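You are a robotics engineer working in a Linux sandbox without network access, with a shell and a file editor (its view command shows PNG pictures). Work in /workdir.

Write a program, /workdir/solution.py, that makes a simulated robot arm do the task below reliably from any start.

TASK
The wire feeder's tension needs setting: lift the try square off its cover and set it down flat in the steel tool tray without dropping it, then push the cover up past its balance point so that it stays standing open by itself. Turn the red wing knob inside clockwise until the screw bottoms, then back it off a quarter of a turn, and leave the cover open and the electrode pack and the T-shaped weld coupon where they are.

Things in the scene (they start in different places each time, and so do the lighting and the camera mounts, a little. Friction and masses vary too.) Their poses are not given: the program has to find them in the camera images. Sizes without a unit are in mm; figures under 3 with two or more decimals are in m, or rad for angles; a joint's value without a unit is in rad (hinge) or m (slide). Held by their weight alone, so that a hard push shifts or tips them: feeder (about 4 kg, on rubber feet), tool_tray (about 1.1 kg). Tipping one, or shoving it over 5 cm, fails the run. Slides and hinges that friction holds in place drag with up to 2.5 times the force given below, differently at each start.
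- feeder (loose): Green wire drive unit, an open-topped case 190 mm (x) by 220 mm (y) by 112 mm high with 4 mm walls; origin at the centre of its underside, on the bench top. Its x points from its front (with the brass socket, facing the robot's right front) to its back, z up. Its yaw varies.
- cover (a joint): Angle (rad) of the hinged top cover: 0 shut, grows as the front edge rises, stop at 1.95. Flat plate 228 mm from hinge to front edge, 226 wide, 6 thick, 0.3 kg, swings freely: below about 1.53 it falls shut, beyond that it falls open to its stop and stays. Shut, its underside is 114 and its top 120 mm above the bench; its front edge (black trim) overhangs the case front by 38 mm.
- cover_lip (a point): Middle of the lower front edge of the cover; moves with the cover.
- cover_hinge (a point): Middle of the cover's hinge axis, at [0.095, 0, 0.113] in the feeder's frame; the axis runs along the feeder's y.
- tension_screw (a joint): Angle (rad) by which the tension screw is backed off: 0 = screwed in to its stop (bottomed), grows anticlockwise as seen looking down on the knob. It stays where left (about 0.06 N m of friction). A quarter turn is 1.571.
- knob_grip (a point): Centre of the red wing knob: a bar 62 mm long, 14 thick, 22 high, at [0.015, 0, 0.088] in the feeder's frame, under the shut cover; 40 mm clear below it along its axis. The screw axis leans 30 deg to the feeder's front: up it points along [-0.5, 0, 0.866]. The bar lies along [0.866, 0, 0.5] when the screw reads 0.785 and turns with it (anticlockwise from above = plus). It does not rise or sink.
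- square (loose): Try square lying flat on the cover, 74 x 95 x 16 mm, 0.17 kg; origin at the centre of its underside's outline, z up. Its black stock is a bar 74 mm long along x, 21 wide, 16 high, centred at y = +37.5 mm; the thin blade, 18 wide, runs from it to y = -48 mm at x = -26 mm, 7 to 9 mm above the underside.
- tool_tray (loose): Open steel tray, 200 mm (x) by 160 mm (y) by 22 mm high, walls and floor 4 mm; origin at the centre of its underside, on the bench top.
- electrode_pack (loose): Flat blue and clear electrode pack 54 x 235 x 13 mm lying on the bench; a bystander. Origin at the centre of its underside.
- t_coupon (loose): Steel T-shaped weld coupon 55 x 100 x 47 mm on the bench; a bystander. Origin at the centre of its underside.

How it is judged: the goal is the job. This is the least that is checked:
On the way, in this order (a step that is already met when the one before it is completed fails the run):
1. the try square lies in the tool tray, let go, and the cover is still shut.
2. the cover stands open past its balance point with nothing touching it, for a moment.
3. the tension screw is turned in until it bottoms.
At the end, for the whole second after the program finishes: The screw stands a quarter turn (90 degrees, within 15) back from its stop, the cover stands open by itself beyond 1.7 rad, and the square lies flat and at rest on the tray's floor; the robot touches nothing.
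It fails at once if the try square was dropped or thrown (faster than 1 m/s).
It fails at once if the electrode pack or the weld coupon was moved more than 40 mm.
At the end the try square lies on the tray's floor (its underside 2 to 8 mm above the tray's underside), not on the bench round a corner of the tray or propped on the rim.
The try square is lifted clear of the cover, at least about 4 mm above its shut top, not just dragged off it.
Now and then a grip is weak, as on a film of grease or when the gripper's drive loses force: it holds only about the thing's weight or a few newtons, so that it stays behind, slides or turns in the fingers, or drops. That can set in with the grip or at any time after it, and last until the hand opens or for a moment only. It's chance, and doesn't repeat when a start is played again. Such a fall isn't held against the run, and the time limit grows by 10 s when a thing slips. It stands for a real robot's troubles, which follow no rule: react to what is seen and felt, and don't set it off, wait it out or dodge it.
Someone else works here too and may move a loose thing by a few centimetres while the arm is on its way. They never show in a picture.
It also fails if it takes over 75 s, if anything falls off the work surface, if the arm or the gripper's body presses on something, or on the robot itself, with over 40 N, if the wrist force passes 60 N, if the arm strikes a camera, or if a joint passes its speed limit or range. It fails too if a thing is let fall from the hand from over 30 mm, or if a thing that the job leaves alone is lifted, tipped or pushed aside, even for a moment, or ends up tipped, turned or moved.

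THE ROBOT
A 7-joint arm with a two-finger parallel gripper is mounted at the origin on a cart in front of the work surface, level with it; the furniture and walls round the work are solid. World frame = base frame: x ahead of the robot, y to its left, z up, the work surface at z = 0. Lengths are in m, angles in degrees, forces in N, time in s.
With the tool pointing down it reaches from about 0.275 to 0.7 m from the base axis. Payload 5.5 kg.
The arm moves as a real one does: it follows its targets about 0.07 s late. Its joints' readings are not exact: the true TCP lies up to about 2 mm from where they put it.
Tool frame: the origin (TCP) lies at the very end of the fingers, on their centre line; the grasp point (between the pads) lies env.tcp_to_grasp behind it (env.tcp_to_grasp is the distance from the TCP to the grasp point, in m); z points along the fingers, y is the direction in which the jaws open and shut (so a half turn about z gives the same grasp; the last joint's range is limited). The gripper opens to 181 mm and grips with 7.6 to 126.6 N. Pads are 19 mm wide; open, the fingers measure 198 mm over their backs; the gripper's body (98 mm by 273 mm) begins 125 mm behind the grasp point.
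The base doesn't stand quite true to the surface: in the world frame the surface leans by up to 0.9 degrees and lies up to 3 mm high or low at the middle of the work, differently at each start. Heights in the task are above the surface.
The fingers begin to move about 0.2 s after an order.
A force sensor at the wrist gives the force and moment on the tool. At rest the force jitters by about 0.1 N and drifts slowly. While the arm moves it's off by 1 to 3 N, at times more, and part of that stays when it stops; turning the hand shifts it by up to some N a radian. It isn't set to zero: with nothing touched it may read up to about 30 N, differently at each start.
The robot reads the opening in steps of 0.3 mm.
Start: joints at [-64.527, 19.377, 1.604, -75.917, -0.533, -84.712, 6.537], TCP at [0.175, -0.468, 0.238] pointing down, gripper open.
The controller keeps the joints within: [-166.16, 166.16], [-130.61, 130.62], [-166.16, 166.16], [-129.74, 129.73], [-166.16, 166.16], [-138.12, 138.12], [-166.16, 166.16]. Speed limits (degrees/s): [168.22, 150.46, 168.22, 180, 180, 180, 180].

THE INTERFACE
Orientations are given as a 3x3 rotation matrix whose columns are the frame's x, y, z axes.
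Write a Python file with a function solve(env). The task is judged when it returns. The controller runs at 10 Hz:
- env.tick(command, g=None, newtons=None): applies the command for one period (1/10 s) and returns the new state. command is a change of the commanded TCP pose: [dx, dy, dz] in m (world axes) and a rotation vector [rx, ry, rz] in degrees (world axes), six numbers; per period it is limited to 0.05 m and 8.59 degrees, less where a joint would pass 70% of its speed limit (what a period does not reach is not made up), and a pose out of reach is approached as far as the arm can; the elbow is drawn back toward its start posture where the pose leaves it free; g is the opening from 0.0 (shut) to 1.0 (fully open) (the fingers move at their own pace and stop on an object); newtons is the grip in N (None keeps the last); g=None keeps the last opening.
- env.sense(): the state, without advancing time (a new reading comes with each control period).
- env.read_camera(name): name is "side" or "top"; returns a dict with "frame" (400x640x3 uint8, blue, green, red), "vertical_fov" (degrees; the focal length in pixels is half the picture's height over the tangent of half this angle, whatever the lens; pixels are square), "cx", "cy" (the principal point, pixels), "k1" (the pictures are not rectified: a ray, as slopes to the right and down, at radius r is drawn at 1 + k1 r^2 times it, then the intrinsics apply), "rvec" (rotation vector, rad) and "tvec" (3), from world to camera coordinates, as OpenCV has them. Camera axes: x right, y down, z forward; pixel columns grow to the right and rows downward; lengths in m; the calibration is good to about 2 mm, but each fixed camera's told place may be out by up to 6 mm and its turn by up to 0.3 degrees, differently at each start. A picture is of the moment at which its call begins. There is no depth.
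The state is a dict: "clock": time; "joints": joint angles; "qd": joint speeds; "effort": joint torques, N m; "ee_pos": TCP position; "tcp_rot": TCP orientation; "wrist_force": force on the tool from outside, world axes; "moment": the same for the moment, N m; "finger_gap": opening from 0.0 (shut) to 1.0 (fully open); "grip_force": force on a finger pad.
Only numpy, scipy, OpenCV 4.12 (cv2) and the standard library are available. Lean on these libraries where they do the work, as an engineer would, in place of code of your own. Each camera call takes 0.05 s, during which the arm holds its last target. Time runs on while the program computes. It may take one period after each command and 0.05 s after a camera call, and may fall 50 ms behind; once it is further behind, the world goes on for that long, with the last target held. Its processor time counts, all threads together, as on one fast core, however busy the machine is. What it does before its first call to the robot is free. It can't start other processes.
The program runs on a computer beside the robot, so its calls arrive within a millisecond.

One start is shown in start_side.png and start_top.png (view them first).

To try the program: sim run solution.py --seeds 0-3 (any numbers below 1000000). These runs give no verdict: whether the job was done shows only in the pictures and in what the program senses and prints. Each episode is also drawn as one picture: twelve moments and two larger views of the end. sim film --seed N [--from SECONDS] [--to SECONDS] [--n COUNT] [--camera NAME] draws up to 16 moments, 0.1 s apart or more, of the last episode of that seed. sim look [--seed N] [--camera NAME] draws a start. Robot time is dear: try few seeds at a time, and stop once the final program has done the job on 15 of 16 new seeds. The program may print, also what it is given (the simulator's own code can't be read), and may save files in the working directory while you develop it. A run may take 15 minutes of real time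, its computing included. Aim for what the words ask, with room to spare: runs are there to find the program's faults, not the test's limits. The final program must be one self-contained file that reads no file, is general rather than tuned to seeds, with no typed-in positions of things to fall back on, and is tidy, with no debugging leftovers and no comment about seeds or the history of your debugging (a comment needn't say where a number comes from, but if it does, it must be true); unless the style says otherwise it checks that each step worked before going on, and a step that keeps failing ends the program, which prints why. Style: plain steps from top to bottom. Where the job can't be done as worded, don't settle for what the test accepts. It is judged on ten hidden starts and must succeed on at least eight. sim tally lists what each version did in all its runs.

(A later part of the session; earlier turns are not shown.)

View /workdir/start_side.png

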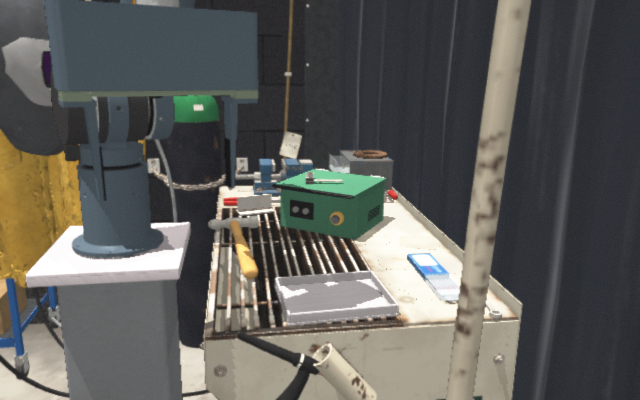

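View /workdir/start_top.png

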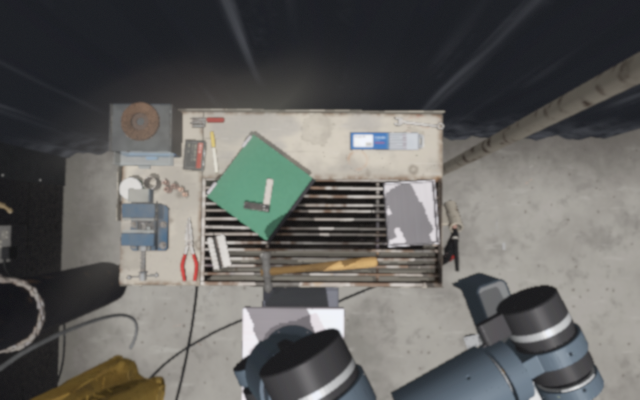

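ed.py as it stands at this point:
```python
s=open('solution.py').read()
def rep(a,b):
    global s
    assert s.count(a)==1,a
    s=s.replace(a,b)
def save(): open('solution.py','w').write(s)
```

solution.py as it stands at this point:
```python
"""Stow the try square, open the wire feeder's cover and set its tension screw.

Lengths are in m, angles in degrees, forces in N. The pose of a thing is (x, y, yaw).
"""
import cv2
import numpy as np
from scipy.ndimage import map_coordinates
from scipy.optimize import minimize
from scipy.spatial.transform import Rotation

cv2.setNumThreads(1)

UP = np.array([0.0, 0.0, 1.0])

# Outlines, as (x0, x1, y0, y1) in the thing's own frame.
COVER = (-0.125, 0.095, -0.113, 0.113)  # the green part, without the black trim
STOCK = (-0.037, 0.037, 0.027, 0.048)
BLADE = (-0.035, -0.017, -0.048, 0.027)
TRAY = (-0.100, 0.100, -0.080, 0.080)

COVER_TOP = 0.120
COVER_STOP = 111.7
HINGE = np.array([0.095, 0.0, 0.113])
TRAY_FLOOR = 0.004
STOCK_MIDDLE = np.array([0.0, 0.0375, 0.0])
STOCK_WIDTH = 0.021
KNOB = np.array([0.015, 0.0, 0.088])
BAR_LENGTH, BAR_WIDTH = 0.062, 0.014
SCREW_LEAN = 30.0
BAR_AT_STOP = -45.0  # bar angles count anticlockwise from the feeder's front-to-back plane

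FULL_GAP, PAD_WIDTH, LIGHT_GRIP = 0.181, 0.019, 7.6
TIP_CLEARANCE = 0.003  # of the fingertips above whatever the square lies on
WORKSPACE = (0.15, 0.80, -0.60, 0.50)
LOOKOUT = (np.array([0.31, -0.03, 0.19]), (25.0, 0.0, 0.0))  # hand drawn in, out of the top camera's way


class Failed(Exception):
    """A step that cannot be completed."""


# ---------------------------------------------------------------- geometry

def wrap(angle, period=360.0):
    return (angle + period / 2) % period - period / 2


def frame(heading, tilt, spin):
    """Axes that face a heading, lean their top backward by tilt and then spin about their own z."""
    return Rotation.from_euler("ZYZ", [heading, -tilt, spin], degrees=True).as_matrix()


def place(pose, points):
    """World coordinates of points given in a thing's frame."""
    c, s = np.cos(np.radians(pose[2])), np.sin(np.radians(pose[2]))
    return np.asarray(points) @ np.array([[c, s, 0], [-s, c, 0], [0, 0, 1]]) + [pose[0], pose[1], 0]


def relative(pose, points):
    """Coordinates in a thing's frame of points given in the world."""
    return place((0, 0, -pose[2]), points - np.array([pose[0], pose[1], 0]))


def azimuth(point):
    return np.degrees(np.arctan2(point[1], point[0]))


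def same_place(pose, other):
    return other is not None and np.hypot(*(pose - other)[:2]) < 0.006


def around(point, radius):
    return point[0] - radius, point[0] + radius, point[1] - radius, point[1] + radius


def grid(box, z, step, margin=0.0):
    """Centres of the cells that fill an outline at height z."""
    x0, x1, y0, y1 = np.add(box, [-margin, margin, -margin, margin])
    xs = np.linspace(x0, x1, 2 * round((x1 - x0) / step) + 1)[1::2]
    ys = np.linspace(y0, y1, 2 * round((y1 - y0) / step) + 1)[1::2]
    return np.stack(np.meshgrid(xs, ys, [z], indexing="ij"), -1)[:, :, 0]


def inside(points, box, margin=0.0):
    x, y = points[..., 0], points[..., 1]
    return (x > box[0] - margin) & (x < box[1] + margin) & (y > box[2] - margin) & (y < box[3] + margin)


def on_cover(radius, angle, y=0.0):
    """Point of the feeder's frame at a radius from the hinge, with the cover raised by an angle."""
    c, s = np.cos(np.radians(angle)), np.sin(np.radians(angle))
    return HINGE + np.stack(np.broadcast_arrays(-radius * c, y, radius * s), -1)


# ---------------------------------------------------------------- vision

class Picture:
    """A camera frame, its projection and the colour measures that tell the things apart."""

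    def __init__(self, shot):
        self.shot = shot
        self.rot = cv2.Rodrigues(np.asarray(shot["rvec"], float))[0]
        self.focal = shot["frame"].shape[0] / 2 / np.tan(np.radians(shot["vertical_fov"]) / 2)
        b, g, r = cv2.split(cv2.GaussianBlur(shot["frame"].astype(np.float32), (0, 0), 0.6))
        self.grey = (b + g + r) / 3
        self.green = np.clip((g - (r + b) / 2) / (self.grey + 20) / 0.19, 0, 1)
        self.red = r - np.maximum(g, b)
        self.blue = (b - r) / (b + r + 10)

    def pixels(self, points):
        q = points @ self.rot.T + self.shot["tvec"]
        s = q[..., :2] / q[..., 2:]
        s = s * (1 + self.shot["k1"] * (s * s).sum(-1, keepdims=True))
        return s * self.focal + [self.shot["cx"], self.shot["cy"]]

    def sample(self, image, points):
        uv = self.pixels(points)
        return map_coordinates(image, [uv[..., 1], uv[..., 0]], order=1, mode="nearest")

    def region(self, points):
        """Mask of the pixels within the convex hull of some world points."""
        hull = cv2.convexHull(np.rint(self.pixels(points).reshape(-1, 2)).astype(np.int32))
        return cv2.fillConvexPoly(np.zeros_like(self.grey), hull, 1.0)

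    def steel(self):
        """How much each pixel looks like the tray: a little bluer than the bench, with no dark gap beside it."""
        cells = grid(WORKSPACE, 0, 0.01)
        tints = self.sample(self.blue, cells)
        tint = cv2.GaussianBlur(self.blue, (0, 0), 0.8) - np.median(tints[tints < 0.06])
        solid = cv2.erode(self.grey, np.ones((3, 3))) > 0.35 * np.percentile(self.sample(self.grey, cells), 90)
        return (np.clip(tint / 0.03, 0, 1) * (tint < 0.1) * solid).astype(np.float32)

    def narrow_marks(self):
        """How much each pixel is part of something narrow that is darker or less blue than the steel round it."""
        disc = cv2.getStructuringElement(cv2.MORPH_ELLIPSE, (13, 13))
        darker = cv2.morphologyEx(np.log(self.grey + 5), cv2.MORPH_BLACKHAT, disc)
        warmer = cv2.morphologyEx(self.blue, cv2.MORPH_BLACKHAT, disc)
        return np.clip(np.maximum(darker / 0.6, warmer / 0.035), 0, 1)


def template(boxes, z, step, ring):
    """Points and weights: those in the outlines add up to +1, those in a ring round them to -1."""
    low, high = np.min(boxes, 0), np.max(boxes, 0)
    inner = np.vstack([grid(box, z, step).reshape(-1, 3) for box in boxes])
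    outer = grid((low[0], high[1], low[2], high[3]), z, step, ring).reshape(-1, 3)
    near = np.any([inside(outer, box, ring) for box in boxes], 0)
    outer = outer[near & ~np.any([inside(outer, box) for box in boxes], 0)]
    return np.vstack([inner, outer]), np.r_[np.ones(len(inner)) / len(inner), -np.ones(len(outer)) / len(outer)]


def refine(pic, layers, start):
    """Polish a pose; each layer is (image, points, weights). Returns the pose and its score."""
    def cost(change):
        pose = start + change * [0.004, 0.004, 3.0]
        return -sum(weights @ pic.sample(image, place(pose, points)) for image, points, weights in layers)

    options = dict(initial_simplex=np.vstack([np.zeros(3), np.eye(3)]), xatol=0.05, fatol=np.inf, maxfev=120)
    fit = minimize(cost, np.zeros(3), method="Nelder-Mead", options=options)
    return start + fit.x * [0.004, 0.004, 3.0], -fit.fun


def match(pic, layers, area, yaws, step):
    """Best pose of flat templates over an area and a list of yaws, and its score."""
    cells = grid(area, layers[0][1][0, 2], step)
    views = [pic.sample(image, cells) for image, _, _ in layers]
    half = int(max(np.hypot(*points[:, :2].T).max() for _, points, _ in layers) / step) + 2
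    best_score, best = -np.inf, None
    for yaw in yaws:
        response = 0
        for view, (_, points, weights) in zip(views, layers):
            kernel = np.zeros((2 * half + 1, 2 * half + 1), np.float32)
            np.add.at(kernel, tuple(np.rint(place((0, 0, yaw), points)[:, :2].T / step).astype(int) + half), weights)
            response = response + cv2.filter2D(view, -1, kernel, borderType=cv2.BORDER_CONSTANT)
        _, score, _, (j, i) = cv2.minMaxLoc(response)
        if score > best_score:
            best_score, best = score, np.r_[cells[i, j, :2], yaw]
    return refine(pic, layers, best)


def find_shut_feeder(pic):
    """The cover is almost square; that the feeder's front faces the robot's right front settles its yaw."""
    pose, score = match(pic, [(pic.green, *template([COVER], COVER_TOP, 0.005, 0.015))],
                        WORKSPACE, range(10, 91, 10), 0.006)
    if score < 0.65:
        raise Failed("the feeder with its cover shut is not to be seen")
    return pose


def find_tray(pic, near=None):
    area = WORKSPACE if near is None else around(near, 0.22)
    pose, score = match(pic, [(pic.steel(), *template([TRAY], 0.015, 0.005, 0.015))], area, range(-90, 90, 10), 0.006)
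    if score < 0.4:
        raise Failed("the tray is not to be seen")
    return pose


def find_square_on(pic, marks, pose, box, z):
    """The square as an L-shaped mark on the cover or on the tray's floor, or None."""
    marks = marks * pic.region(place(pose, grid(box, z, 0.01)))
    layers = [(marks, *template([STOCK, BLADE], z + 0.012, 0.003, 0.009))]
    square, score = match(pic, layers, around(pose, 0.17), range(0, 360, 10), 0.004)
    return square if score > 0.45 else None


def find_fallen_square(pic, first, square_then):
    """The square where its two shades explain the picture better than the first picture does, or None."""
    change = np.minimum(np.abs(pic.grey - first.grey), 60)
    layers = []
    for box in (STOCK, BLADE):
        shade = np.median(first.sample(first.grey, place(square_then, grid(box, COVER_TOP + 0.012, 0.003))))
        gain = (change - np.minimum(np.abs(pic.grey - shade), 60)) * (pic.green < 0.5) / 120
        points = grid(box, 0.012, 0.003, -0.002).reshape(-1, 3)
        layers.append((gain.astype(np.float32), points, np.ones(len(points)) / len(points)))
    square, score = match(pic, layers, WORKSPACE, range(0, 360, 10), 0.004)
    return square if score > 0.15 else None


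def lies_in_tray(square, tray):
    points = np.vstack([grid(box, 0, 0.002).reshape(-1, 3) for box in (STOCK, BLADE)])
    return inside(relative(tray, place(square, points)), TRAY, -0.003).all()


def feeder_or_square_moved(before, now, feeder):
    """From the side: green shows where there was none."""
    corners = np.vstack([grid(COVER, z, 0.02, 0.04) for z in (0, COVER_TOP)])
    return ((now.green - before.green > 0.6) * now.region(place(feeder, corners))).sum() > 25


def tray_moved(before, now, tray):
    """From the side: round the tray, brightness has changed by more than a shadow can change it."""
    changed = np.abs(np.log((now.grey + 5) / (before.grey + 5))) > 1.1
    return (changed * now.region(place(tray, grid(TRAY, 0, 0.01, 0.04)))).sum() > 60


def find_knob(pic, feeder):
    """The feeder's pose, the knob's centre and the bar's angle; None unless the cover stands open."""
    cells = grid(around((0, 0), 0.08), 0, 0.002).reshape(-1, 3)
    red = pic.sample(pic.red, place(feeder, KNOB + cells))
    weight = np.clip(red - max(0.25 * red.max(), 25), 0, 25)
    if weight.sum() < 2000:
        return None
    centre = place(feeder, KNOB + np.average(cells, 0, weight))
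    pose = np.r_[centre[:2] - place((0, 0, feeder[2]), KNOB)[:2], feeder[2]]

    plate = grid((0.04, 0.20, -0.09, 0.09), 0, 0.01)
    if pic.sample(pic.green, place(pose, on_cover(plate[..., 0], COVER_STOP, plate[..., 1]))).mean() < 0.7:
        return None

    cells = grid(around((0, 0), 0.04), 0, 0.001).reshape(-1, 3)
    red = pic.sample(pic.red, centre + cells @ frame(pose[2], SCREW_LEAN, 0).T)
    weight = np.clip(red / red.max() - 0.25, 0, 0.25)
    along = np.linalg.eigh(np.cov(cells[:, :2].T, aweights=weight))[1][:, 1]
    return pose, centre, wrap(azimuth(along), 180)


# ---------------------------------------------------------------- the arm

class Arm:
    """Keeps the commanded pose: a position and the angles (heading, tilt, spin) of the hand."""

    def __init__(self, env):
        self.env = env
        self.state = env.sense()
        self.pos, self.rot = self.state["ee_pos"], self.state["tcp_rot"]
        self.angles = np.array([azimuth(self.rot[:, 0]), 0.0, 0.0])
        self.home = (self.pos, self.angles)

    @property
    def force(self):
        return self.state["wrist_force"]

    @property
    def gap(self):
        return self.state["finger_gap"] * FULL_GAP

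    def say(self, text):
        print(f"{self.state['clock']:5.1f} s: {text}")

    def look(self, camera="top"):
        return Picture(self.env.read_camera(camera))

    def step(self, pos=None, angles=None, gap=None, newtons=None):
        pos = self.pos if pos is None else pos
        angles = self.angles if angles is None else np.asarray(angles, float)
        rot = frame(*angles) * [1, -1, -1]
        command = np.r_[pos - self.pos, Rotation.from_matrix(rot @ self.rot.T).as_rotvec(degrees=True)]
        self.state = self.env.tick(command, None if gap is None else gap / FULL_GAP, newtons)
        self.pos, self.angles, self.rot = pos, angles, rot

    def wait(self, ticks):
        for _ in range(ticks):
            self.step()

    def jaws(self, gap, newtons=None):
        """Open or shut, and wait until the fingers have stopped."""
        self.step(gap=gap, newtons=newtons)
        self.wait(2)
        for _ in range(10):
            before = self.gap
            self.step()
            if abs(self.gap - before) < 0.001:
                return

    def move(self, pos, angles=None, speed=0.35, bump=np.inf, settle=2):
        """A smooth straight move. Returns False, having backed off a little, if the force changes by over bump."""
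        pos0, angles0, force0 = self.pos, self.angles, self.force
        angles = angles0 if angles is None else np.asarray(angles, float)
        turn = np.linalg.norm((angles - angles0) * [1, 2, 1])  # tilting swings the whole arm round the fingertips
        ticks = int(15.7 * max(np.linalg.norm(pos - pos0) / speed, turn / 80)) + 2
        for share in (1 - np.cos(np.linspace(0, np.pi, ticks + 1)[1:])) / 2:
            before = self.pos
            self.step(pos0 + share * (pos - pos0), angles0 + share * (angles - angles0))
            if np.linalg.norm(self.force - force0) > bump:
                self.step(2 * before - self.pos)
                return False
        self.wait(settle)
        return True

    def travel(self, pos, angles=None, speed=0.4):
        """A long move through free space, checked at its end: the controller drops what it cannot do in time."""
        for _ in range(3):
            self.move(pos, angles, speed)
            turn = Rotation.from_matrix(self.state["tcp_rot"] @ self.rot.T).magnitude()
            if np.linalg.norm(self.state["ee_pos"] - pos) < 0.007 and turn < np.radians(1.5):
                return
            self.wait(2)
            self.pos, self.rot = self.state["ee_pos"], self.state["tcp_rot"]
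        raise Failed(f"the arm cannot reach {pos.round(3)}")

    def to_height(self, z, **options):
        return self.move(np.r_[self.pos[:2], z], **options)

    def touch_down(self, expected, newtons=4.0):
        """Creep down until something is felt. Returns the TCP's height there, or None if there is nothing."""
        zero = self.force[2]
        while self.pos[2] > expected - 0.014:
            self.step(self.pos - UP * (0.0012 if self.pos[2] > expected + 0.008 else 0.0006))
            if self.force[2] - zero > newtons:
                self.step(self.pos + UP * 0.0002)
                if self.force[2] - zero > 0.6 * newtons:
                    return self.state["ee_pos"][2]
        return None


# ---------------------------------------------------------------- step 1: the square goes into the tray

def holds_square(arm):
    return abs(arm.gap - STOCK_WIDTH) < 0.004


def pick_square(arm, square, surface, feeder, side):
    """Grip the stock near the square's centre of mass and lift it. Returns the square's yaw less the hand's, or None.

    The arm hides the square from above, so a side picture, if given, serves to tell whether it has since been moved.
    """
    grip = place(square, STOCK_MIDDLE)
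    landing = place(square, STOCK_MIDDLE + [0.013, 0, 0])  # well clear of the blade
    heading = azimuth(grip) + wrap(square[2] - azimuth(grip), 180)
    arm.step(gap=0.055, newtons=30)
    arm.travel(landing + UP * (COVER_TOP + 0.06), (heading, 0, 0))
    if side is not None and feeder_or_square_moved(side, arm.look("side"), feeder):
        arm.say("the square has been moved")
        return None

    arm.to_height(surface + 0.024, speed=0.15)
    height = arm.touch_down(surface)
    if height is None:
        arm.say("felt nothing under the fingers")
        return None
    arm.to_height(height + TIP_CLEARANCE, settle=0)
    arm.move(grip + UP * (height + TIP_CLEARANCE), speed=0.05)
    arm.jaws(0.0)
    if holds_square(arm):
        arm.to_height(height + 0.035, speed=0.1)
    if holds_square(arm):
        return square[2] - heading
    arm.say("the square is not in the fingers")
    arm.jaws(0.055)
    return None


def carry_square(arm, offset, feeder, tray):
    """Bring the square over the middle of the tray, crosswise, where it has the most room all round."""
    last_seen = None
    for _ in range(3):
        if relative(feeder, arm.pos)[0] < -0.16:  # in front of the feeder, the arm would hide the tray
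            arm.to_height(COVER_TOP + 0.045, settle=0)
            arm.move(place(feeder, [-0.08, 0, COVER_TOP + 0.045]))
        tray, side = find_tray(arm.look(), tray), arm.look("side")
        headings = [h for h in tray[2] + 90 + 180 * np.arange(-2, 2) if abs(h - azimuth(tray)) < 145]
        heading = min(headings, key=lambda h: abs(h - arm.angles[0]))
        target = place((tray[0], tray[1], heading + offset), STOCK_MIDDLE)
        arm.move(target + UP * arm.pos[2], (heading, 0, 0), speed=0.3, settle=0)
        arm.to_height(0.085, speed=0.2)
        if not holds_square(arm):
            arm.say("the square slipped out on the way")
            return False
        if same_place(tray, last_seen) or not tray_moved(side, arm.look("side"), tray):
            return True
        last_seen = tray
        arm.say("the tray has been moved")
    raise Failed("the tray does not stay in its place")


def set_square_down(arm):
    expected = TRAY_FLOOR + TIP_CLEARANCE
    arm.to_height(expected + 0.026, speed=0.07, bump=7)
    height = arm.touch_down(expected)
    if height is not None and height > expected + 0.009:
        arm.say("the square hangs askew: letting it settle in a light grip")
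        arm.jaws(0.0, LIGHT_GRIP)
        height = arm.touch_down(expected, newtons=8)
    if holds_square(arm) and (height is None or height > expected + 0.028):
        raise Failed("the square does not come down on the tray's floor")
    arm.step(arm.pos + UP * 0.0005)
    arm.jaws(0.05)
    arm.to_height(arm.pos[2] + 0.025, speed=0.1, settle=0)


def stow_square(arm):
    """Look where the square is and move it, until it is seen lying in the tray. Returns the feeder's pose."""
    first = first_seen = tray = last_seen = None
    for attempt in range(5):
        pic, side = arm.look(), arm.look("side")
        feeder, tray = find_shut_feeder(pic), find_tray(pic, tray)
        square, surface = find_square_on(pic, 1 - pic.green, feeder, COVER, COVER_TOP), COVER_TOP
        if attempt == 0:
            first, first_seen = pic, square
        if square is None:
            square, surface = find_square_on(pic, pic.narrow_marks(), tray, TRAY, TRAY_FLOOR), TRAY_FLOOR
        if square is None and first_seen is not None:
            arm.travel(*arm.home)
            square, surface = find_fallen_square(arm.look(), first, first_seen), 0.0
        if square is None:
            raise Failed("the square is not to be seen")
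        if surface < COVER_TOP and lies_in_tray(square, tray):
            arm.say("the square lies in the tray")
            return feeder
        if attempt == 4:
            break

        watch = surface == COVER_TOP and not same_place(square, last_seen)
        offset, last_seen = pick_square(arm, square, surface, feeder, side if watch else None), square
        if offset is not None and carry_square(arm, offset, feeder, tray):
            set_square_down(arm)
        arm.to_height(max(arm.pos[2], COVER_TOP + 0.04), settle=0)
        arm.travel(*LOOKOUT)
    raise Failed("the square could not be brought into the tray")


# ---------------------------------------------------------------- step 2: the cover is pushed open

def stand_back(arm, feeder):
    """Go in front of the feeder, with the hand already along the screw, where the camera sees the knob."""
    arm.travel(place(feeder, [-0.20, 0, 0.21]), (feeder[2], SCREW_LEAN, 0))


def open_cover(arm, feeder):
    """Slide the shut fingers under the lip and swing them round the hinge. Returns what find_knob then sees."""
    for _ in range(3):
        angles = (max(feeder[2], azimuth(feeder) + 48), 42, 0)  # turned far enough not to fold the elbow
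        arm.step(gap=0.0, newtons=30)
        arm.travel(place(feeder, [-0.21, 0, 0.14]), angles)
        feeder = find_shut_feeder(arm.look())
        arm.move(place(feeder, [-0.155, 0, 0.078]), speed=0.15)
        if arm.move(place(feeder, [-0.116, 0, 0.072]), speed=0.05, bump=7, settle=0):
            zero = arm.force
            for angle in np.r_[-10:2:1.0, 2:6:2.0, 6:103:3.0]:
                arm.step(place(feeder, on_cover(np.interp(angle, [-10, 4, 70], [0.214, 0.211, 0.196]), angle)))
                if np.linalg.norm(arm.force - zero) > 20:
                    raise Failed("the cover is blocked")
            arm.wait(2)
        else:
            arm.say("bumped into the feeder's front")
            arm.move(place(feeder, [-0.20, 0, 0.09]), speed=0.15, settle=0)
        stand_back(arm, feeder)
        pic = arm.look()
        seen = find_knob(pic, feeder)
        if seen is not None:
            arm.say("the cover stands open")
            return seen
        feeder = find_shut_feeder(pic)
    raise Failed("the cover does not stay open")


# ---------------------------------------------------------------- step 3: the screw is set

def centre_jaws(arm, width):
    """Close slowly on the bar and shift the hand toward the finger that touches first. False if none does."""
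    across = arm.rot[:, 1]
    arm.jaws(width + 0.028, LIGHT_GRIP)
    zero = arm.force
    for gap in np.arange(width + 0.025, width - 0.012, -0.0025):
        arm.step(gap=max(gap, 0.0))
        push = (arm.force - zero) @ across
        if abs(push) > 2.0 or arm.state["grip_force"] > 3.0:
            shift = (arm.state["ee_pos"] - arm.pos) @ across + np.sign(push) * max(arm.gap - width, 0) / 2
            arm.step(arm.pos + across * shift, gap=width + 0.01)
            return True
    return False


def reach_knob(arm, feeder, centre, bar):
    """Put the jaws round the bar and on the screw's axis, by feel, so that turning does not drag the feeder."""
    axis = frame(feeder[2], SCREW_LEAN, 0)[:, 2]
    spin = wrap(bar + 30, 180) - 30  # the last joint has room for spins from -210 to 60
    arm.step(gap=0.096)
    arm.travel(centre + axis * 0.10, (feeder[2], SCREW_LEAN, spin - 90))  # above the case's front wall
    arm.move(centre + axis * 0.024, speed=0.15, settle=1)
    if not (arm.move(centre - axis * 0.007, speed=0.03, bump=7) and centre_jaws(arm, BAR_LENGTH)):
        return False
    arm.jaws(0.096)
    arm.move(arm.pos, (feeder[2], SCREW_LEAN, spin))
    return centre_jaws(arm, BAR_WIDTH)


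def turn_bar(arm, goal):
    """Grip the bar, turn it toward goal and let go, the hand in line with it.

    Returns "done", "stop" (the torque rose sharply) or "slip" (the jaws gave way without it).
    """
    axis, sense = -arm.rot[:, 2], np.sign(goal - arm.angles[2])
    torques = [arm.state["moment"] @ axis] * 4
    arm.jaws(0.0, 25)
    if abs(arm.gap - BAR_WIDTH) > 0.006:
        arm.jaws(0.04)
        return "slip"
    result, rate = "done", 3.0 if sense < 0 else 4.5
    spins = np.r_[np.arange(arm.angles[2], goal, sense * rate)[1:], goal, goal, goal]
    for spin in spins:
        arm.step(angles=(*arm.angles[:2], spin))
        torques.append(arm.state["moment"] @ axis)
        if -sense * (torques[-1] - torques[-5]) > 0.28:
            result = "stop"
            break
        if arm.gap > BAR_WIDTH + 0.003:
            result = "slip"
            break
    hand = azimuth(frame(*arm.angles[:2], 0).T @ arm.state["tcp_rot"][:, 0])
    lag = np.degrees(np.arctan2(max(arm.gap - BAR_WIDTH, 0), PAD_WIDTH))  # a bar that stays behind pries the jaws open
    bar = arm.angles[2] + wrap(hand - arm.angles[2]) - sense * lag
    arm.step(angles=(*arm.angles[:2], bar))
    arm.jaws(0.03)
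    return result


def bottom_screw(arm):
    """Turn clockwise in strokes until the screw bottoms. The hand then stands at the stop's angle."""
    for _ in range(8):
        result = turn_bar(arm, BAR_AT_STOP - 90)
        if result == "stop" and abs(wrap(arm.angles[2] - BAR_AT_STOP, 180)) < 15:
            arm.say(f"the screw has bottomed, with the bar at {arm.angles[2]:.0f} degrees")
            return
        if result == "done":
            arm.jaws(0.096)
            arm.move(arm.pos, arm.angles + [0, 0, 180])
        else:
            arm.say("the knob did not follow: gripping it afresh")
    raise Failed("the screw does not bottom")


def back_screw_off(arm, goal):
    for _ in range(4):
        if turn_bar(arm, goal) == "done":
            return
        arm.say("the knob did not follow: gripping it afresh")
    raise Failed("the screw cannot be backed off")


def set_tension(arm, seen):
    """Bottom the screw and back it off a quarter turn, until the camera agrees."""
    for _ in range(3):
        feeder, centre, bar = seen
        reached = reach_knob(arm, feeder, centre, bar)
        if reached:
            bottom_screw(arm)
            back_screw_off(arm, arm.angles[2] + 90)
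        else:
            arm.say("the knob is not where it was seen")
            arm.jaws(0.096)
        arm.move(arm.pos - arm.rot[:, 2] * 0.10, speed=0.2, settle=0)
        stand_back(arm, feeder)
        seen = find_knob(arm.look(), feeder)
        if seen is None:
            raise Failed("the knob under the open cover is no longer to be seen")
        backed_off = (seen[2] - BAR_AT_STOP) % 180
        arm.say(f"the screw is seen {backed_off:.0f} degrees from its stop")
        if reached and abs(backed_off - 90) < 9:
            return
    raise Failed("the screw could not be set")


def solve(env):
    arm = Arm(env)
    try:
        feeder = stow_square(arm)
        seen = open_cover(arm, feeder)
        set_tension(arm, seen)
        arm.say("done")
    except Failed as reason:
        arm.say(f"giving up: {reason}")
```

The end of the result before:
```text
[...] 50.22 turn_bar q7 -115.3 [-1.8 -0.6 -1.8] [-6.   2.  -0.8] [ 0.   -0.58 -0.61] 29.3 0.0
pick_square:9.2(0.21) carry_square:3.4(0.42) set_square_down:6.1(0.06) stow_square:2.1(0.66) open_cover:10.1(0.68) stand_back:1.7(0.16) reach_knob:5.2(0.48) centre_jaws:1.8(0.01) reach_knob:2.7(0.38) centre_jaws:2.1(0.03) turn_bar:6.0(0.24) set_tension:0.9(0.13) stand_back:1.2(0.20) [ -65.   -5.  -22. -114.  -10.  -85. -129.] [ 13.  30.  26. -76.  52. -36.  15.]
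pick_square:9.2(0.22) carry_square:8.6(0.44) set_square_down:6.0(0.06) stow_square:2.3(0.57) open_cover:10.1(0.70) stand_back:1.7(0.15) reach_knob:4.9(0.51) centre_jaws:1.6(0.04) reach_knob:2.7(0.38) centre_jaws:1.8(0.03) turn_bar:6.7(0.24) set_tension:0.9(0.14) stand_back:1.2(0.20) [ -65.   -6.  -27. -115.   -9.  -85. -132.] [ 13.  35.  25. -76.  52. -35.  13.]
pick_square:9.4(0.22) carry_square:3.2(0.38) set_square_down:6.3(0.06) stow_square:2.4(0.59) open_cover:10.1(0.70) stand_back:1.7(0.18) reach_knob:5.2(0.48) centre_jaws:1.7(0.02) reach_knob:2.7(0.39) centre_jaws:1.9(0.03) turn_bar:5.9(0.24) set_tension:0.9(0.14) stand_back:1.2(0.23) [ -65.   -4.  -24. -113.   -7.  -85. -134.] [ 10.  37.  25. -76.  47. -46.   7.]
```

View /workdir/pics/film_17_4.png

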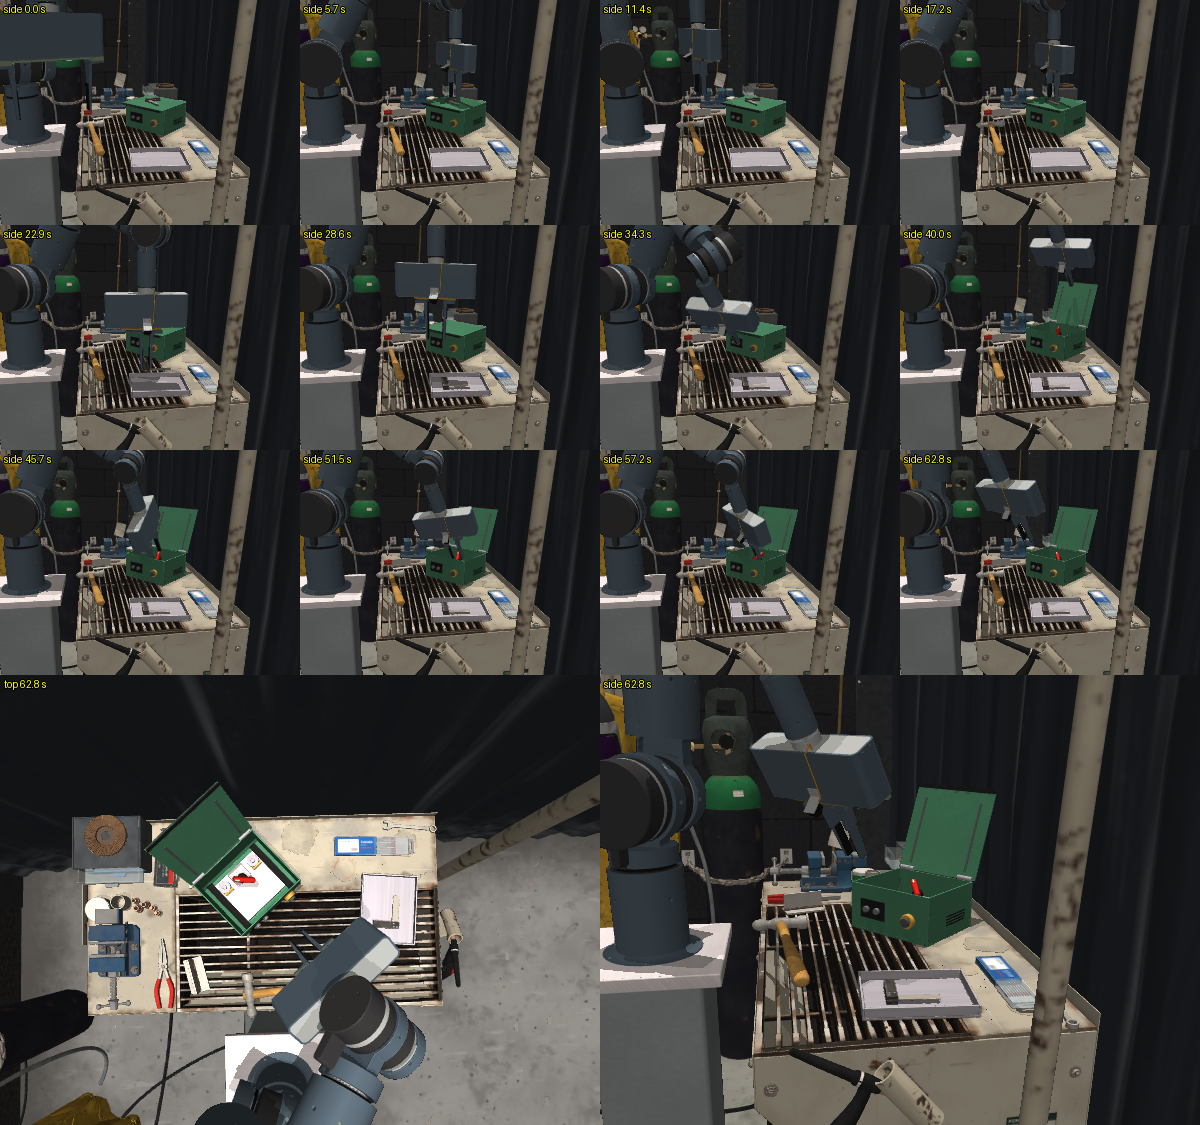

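```bash
cd /workdir; python3 - <<'E'
from ed import *
import ed
rep("(25.0, 0.0, 0.0))","(50.0, 0.0, 0.0))")
a=ed.s.index("def centre_jaws");b=ed.s.index("def set_tension")
ed.s=ed.s[:a]+'''def centre_jaws(arm, width):
    """Close slowly on the bar, shift the hand toward the finger that touches first and open. False if it is missed."""
    across, wide = arm.rot[:, 1], width + 0.032
    arm.jaws(wide, LIGHT_GRIP)
    zero = arm.force
    for gap in np.arange(wide - 0.005, width - 0.013, -0.0025):
        arm.step(gap=gap)
        push = (arm.force - zero) @ across
        if abs(push) > 2.0 or arm.state["grip_force"] > 3.0:
            break
    if arm.gap < width - 0.004:
        return False
    shift = (arm.state["ee_pos"] - arm.pos) @ across + np.sign(push) * max(arm.gap - width, 0) / 2
    arm.step(arm.pos + across * shift, gap=wide)
    arm.wait(4)
    return True


def reach_knob(arm, feeder, centre, bar):
    """Put the jaws round the bar and on the screw's axis, by feel, so that turning does not drag the feeder."""
    axis = frame(feeder[2], SCREW_LEAN, 0)[:, 2]
    spin = wrap(bar + 35, 180) - 35  # the last joint has room for spins from about -215 to 55
    arm.step(gap=AROUND_BAR)
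    arm.travel(centre + axis * 0.10, (feeder[2], SCREW_LEAN, spin - 90))  # above the case's front wall
    arm.move(centre + axis * 0.024, speed=0.15, settle=1)
    if not (arm.move(centre - axis * 0.007, speed=0.035, bump=7) and centre_jaws(arm, BAR_LENGTH)):
        return False
    arm.move(arm.pos, (feeder[2], SCREW_LEAN, spin))
    return centre_jaws(arm, BAR_WIDTH)


def turn_bar(arm, goal):
    """Grip the bar, turn it toward goal and let go, with the hand's spin left at the bar's angle.

    Returns "done", "stop" (the torque rose sharply) or "slip" (the jaws gave way without it).
    """
    axis, sense = -arm.rot[:, 2], np.sign(goal - arm.angles[2])
    torques = [arm.state["moment"] @ axis] * 3
    arm.jaws(0.0, 30)
    result, give = "done", 0.0
    for spin in np.r_[np.arange(arm.angles[2], goal, sense * 3.5)[1:], goal, goal]:
        arm.step(angles=(*arm.angles[:2], spin))
        torques.append(arm.state["moment"] @ axis)
        if sense * (torques[-4] - torques[-1]) > 0.36:  # a recent rise only: the reading drifts as the hand turns
            result, give = "stop", 2.0  # the stop and the pads yield a little before the rise is read
            break
        if abs(arm.gap - BAR_WIDTH) > 0.003:
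            result = "slip"
            break
    hand = azimuth(frame(*arm.angles).T @ arm.state["tcp_rot"][:, 0]) + arm.angles[2]
    lag = np.degrees(np.arctan2(np.clip(arm.gap - BAR_WIDTH, 0, 0.006), PAD_WIDTH))  # a lagging bar pries the jaws open
    arm.step(gap=0.03)
    arm.step()
    arm.step(angles=(*arm.angles[:2], hand - sense * (lag + give)))
    arm.wait(3)
    return result


def bottom_screw(arm):
    """Turn clockwise, in strokes if need be, until the screw is felt to bottom where its stop must be."""
    for _ in range(8):
        result = turn_bar(arm, BAR_AT_STOP - 90)
        if result == "stop" and abs(wrap(arm.angles[2] - BAR_AT_STOP, 180)) < 12:
            arm.say(f"the screw has bottomed, with the bar at {arm.angles[2]:.0f} degrees")
            return
        if result == "done":
            arm.jaws(AROUND_BAR)
            arm.move(arm.pos, arm.angles + [0, 0, 180])
        else:
            arm.say("the knob did not follow: gripping it afresh")
    raise Failed("the screw does not bottom")


def back_screw_off(arm, goal):
    for _ in range(5):
        turn_bar(arm, goal)
        if abs(arm.angles[2] - goal) < 3:
            return
        arm.say("the knob did not follow: gripping it afresh")
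    raise Failed("the screw cannot be backed off")


'''+ed.s[b:]
rep("            arm.jaws(0.096)\n","            arm.jaws(AROUND_BAR)\n")
rep("TIP_CLEARANCE = 0.003","AROUND_BAR = 0.094  # an opening in which the hand turns freely round the knob\nTIP_CLEARANCE = 0.003")
rep("arm.to_height(surface + 0.024, speed=0.15)","arm.to_height(surface + 0.024, speed=0.12, bump=10)")
save()
E
for i in $(seq 100 131); do sim look --seed $i --camera top; done 2>&1 | tail -3; ls pics | head -60
```

```text
picture: /workdir/pics/look_30.png
picture: /workdir/pics/look_31.png
picture: /workdir/pics/look_32.png
allS.png
allT.png
film_10_1.png
film_13_2.png
film_13_3.png
film_13_4.png
film_17_2.png
film_17_3.png
film_17_4.png
film_17_5.png
film_9_0.png
look_1.png
look_10.png
look_11.png
look_12.png
look_13.png
look_14.png
look_15.png
look_16.png
look_17.png
look_18.png
look_19.png
look_2.png
look_20.png
look_21.png
look_22.png
look_23.png
look_24.png
look_25.png
look_26.png
look_27.png
look_28.png
look_29.png
look_3.png
look_30.png
look_31.png
look_32.png
look_4.png
look_5.png
look_6.png
look_7.png
look_8.png
look_9.png
o.png
o2.png
o3.png
zs.png
zt.png
```

```bash
cd /workdir; cat > t6.py <<'E'
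import solution as S,pickle,numpy as np,cv2
from solution import *
np.set_printoptions(suppress=True,precision=3)
r0=S.refine;sc=[]
def rf(*a):
    p,s=r0(*a);sc.append(round(float(s),2));return p,s
S.refine=rf
d=pickle.load(open('data/s0.pkl','rb'));O=[]
def draw(o,pic,pose,box,z,k=1.5):
    P=place(pose,[[box[0],box[2],z],[box[1],box[2],z],[box[1],box[3],z],[box[0],box[3],z]])
    cv2.polylines(o,[np.rint(((pic.pixels(P)+.5)*k-.5)*16).astype(np.int32)],True,(0,0,255),1,cv2.LINE_AA,4)
for i in range(1,33):
    fr=cv2.imread(f'pics/look_{i}.png');d['top']['frame']=fr;pic=Picture(d['top']);sc.clear()
    o=cv2.resize(fr,None,fx=1.5,fy=1.5)
    try:
        f=find_shut_feeder(pic);t=find_tray(pic);s=find_square_on(pic,1-pic.green,f,COVER,COVER_TOP);print(i,fr.shape,f,t,s,sc)
        draw(o,pic,f,COVER,.12);draw(o,pic,t,TRAY,.015);draw(o,pic,s,STOCK,.13);draw(o,pic,s,BLADE,.13)
    except Exception as e:print(i,e,sc)
    O.append(o[160:420,270:700])
O+=[O[0]*0]*3
cv2.imwrite('pics/o.png',np.vstack([np.hstack(O[k:k+5]) for k in range(0,35,5)]))
E
python3 t6.py
```

View /workdir/pics/o.png

```text
1 (400, 640, 3) [ 0.581  0.116 40.95 ] [ 0.49  -0.314 -8.892] [ 0.58   0.114 69.364] [0.79, 0.88, 0.7]
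2 (400, 640, 3) [ 0.579  0.083 56.04 ] [ 0.504 -0.318 -1.321] [ 0.545  0.07  46.75 ] [0.88, 0.87, 0.75]
3 (400, 640, 3) [ 0.552  0.081 50.641] [ 0.539 -0.349 -5.846] [ 0.551  0.064 55.234] [0.83, 0.83, 0.72]
4 (400, 640, 3) [ 0.541  0.077 64.504] [ 0.482 -0.299  0.659] [ 0.57   0.056 76.282] [0.86, 0.87, 0.72]
5 (400, 640, 3) [ 0.59   0.098 44.109] [ 0.502 -0.297 -0.219] [ 0.564  0.089 38.426] [0.81, 0.76, 0.74]
6 (400, 640, 3) [ 0.576  0.122 56.492] [ 0.506 -0.34   2.426] [ 0.586  0.085 59.419] [0.86, 0.87, 0.72]
7 (400, 640, 3) [ 0.578  0.068 52.564] [  0.442  -0.327 -12.485] [ 0.603  0.047 31.081] [0.82, 0.71, 0.76]
8 (400, 640, 3) [ 0.563  0.081 62.112] [ 0.445 -0.293 -8.764] [ 0.586  0.046 96.456] [0.87, 0.77, 0.77]
9 (400, 640, 3) [ 0.593  0.086 49.037] [ 0.471 -0.317 -4.239] [ 0.6    0.04  76.105] [0.81, 0.76, 0.73]
10 (400, 640, 3) [ 0.552  0.117 48.777] [ 0.456 -0.27  -6.335] [ 0.563  0.086 49.395] [0.82, 0.71, 0.74]
11 (400, 640, 3) [ 0.575  0.093 53.113] [  0.42   -0.305 -10.52 ] [ 0.542  0.08  67.148] [0.83, 0.75, 0.72]
12 (400, 640, 3) [ 0.533  0.046 60.05 ] [ 0.452 -0.36   1.191] [ 0.558  0.02  93.297] [0.8, 0.65, 0.73]
13 (400, 640, 3) [ 0.529  0.102 41.645] [ 0.447 -0.311  3.343] [ 0.506  0.072 24.79 ] [0.85, 0.76, 0.78]
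14 (400, 640, 3) [ 0.558  0.06  56.209] [ 0.446 -0.279 -3.136] [ 0.522  0.056 33.598] [0.85, 0.86, 0.7]
15 (400, 640, 3) [ 0.579  0.053 59.77 ] [  0.513  -0.348 -13.835] [ 0.569  0.04  60.876] [0.86, 0.82, 0.71]
16 (400, 640, 3) [ 0.568  0.092 63.51 ] [  0.445  -0.323 -11.04 ] [ 0.58   0.041 57.544] [0.84, 0.76, 0.74]
17 (400, 640, 3) [ 0.541  0.145 66.035] [  0.441  -0.286 -11.643] [ 0.533  0.126 69.428] [0.76, 0.59, 0.68]
18 (400, 640, 3) [ 0.59   0.046 49.353] [ 0.45  -0.313 -9.617] [ 0.592  0.017 41.369] [0.87, 0.83, 0.71]
19 (400, 640, 3) [ 0.566  0.14  54.957] [ 0.48  -0.327 -8.932] [ 0.545  0.112 57.367] [0.88, 0.87, 0.76]
20 (400, 640, 3) [ 0.579  0.129 45.684] [ 0.483 -0.25   6.289] [ 0.601  0.093 12.914] [0.85, 0.81, 0.74]
21 (400, 640, 3) [ 0.589  0.07  59.283] [ 0.531 -0.274 -3.056] [ 0.583  0.052 51.149] [0.86, 0.88, 0.73]
22 (400, 640, 3) [ 0.565  0.088 57.   ] [ 0.45  -0.324 -0.163] [ 0.546  0.081 49.1  ] [0.83, 0.88, 0.72]
23 (400, 640, 3) [ 0.591  0.078 47.641] [ 0.53  -0.258  0.433] [ 0.59   0.067 18.192] [0.76, 0.73, 0.7]
24 (400, 640, 3) [ 0.588  0.053 44.38 ] [ 0.515 -0.269 -9.27 ] [ 0.554  0.04  28.813] [0.84, 0.87, 0.75]
25 (400, 640, 3) [ 0.555  0.1   62.417] [  0.453  -0.342 -10.195] [ 0.529  0.098 68.868] [0.87, 0.77, 0.71]
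26 (400, 640, 3) [ 0.597  0.073 44.285] [ 0.471 -0.357 -0.152] [ 0.563  0.057 70.283] [0.79, 0.71, 0.67]
27 (400, 640, 3) [ 0.546  0.147 69.206] [  0.495  -0.325 -10.962] [ 0.566  0.101 99.555] [0.8, 0.81, 0.75]
28 (400, 640, 3) [ 0.551  0.056 66.258] [  0.466  -0.362 -10.515] [ 0.541  0.03  87.681] [0.83, 0.7, 0.71]
29 (400, 640, 3) [ 0.585  0.096 53.255] [ 0.502 -0.31  -6.461] [ 0.563  0.067 76.695] [0.81, 0.87, 0.77]
30 (400, 640, 3) [ 0.549  0.07  64.219] [ 0.494 -0.324  4.327] [ 0.533  0.067 54.539] [0.82, 0.77, 0.78]
31 (400, 640, 3) [ 0.575  0.073 53.303] [ 0.522 -0.331  2.277] [ 0.578  0.057 53.856] [0.84, 0.78, 0.75]
32 (400, 640, 3) [ 0.587  0.088 43.252] [ 0.498 -0.28  -1.843] [ 0.542  0.081 48.868] [0.87, 0.9, 0.76]
```

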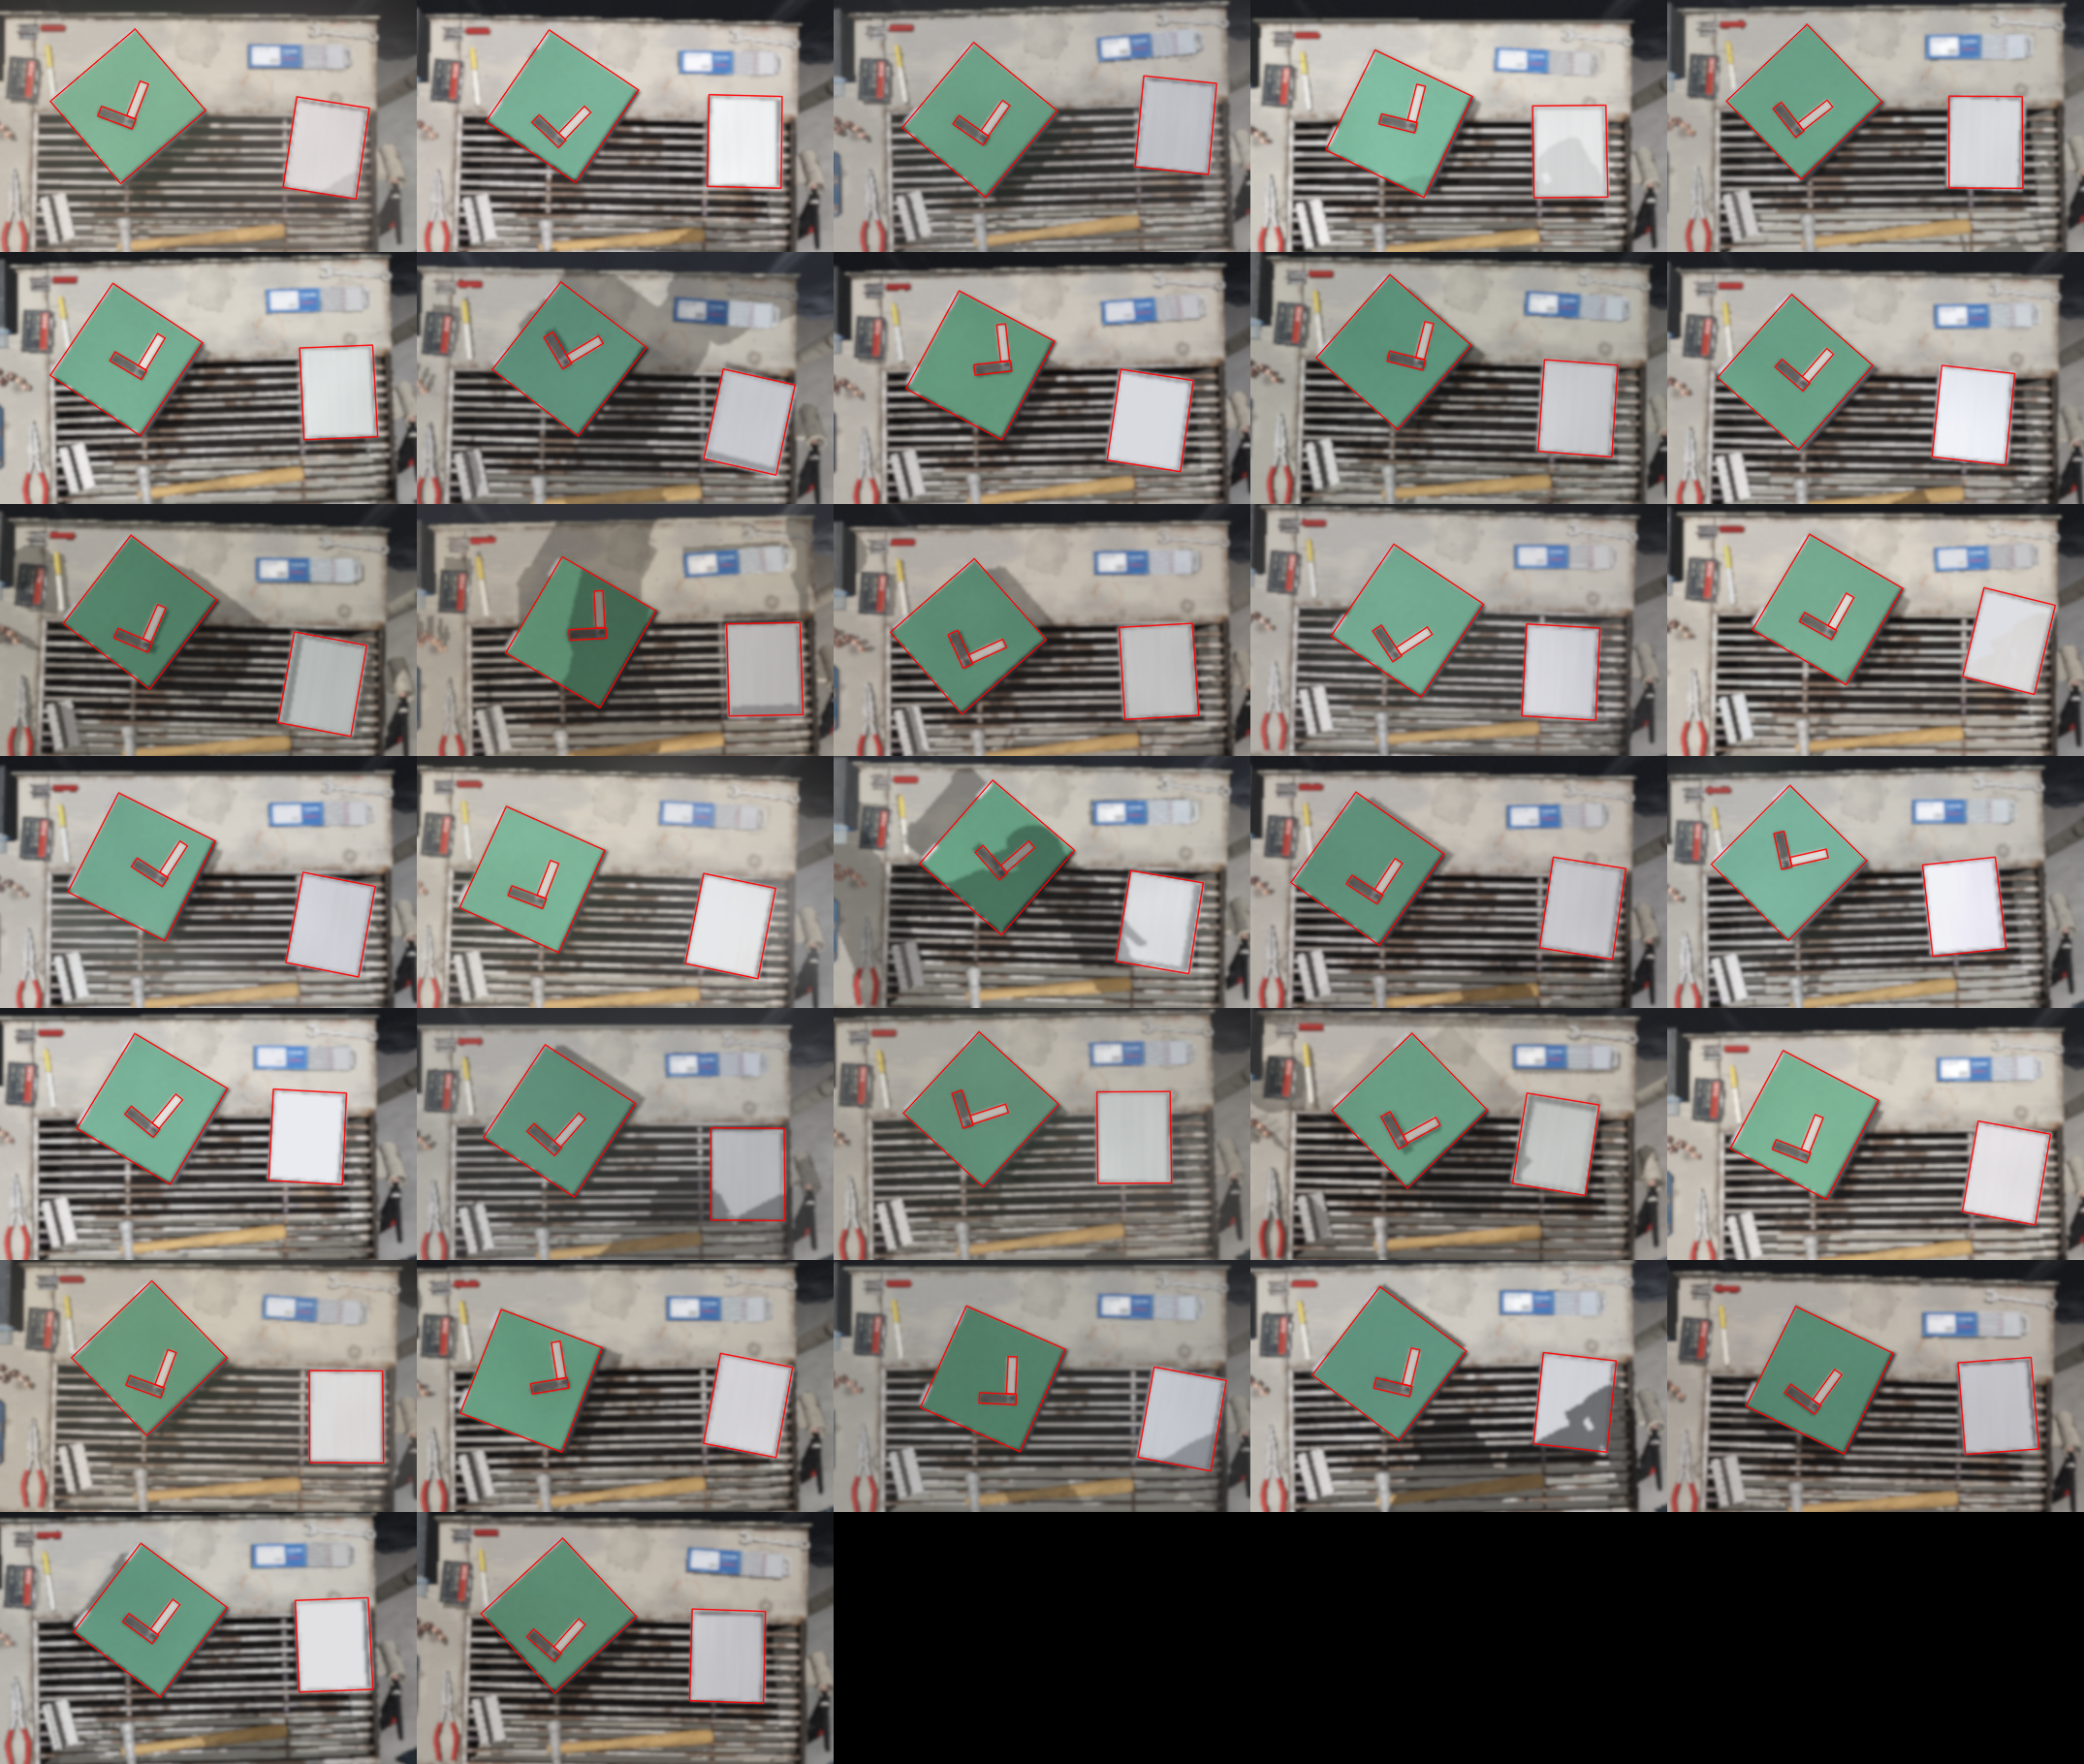

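```bash
cd /workdir; sed -i 's/if score < 0.65:/if score < 0.62:/' solution.py; cat solution.py harness.py > dev.py
cat > drop.py <<'E'

_carry=carry_square; _n=[0]
def carry_square(arm, offset, feeder, tray):
    _n[0]+=1
    if _n[0]>1: return _carry(arm, offset, feeder, tray)
    rim=tray[2]<-5
    p=place(tray,[0,.115,0]) if rim else place(tray,[-.03,.17,0])
    arm.move(p+UP*arm.pos[2],((tray[2]-offset+15) if rim else 70,0,0),speed=.3); arm.to_height(.028 if rim else .015,speed=.12,bump=5)
    arm.jaws(.06); arm.say('TEST: left it'); return False
E
cat dev.py drop.py > devdrop.py; sim run devdrop.py --seeds 111,117; sim run dev.py --seeds 100,116
```

```text
seed 111: stopped at 75.00 s: out of time (75.0 s, 1.5 s of it while the program computed)
  peaks (forces smoothed over 0.04 s; joint_speed as a share of its limit): {'wrist_N': 28.31, 'joint_speed': 0.5}
  printed:
             find_shut_feeder [0.5371, 0.0417, 58.5366] 0.83
             find_tray [0.444, -0.3579, -0.6867] 0.69
             find_square_on [0.5617, 0.0157, 91.8065] 0.73
     15.5 s: TEST: left it
             find_shut_feeder [0.5369, 0.0411, 58.5797] 0.89
             find_tray [0.4437, -0.3576, -0.3173] 0.73
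             find_square_on [0.6371, 0.0364, 351.1832] 0.01
             find_square_on [0.3953, -0.3965, 87.7974] 0.06
             find_fallen_square [0.3759, -0.188, 255.4597] 0.27
             find_tray [0.4438, -0.3574, -0.2054] 0.76
             find_shut_feeder [0.5368, 0.0411, 58.5943] 0.89
             find_tray [0.4438, -0.3575, -0.4681] 0.7
             find_square_on [0.4925, 0.1258, 351.9939] 0.01
             find_square_on [0.4442, -0.3584, 269.1099] 0.64
     43.5 s: the square lies in the tray
             find_shut_feeder [0.537, 0.0418, 58.5618] 0.88
     55.2 s: the cover stands open
     69.0 s: the screw has bottomed, with the bar at -45 degrees
    id 31849
seed 117: stopped at 28.77 s: the force at the wrist passed 60 N (28.77 s, 1.24 s of it while the program computed)
  peaks (forces smoothed over 0.04 s; joint_speed as a share of its limit): {'wrist_N': 60.79, 'joint_speed': 0.31}; upsets: ['tool_tray was moved 29 mm at 1.6 s']
  printed:
             find_shut_feeder [0.5687, 0.0475, 50.2567] 0.82
             find_tray [0.4326, -0.3155, -7.8332] 0.75
             find_square_on [0.5725, 0.0189, 42.4279] 0.72
     13.6 s: TEST: left it
             find_shut_feeder [0.5687, 0.0471, 50.3274] 0.87
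             find_tray [0.4441, -0.2924, -7.4364] 0.77
             find_square_on [0.5855, 0.2009, 166.6741] 0.01
             find_square_on [0.3943, -0.2512, 15.9274] 0.08
             find_fallen_square [0.4737, -0.4008, 269.9464] 0.41
     28.3 s: the square is not in the fingers
    id 51298
seed 111 drawn, picture: /workdir/pics/film_19_111.png
seed 117 drawn, picture: /workdir/pics/film_19_117.png
2 run
seed 100: ran (54.02 s, 0.47 s of it while the program computed)
  peaks (forces smoothed over 0.04 s; joint_speed as a share of its limit): {'wrist_N': 16.53, 'joint_speed': 0.51}
  printed:
             find_shut_feeder [0.5693, 0.0762, 41.2095] 0.78
             find_tray [0.4794, -0.3616, -8.6416] 0.82
             find_square_on [0.5681, 0.0748, 69.6779] 0.7
             find_tray [0.4789, -0.3617, -8.9138] 0.62
             find_shut_feeder [0.5694, 0.0761, 41.3034] 0.83
             find_tray [0.479, -0.3613, -8.9647] 0.64
             find_square_on [0.6086, 0.1999, 48.7516] 0.03
             find_square_on [0.4787, -0.3643, 78.0155] 0.55
     21.1 s: the square lies in the tray
             find_shut_feeder [0.5696, 0.0763, 41.2558] 0.82
     32.8 s: the cover stands open
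     46.8 s: the screw has bottomed, with the bar at -46 degrees
     52.7 s: the screw is seen 87 degrees from its stop
     52.7 s: done
    id 89932
seed 116: ran (53.87 s, 0.92 s of it while the program computed)
  peaks (forces smoothed over 0.04 s; joint_speed as a share of its limit): {'wrist_N': 21.28, 'joint_speed': 0.5}
  printed:
             find_shut_feeder [0.5351, 0.1129, 67.1852] 0.79
             find_tray [0.4444, -0.3198, -10.4068] 0.6
             find_square_on [0.5275, 0.0946, 70.6096] 0.68
             find_tray [0.4446, -0.3193, -10.104] 0.76
             find_shut_feeder [0.535, 0.113, 67.1651] 0.83
             find_tray [0.4447, -0.3198, -10.5148] 0.65
             find_square_on [0.6193, 0.1355, 274.305] 0.01
             find_square_on [0.4424, -0.3173, 79.259] 0.67
     20.5 s: the square lies in the tray
             find_shut_feeder [0.5351, 0.1128, 67.1898] 0.83
     32.2 s: the cover stands open
     46.6 s: the screw has bottomed, with the bar at -45 degrees
     52.5 s: the screw is seen 87 degrees from its stop
     52.5 s: done
    id 86787
seed 100 drawn, picture: /workdir/pics/film_21_100.png
seed 116 drawn, picture: /workdir/pics/film_21_116.png
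2 run
```

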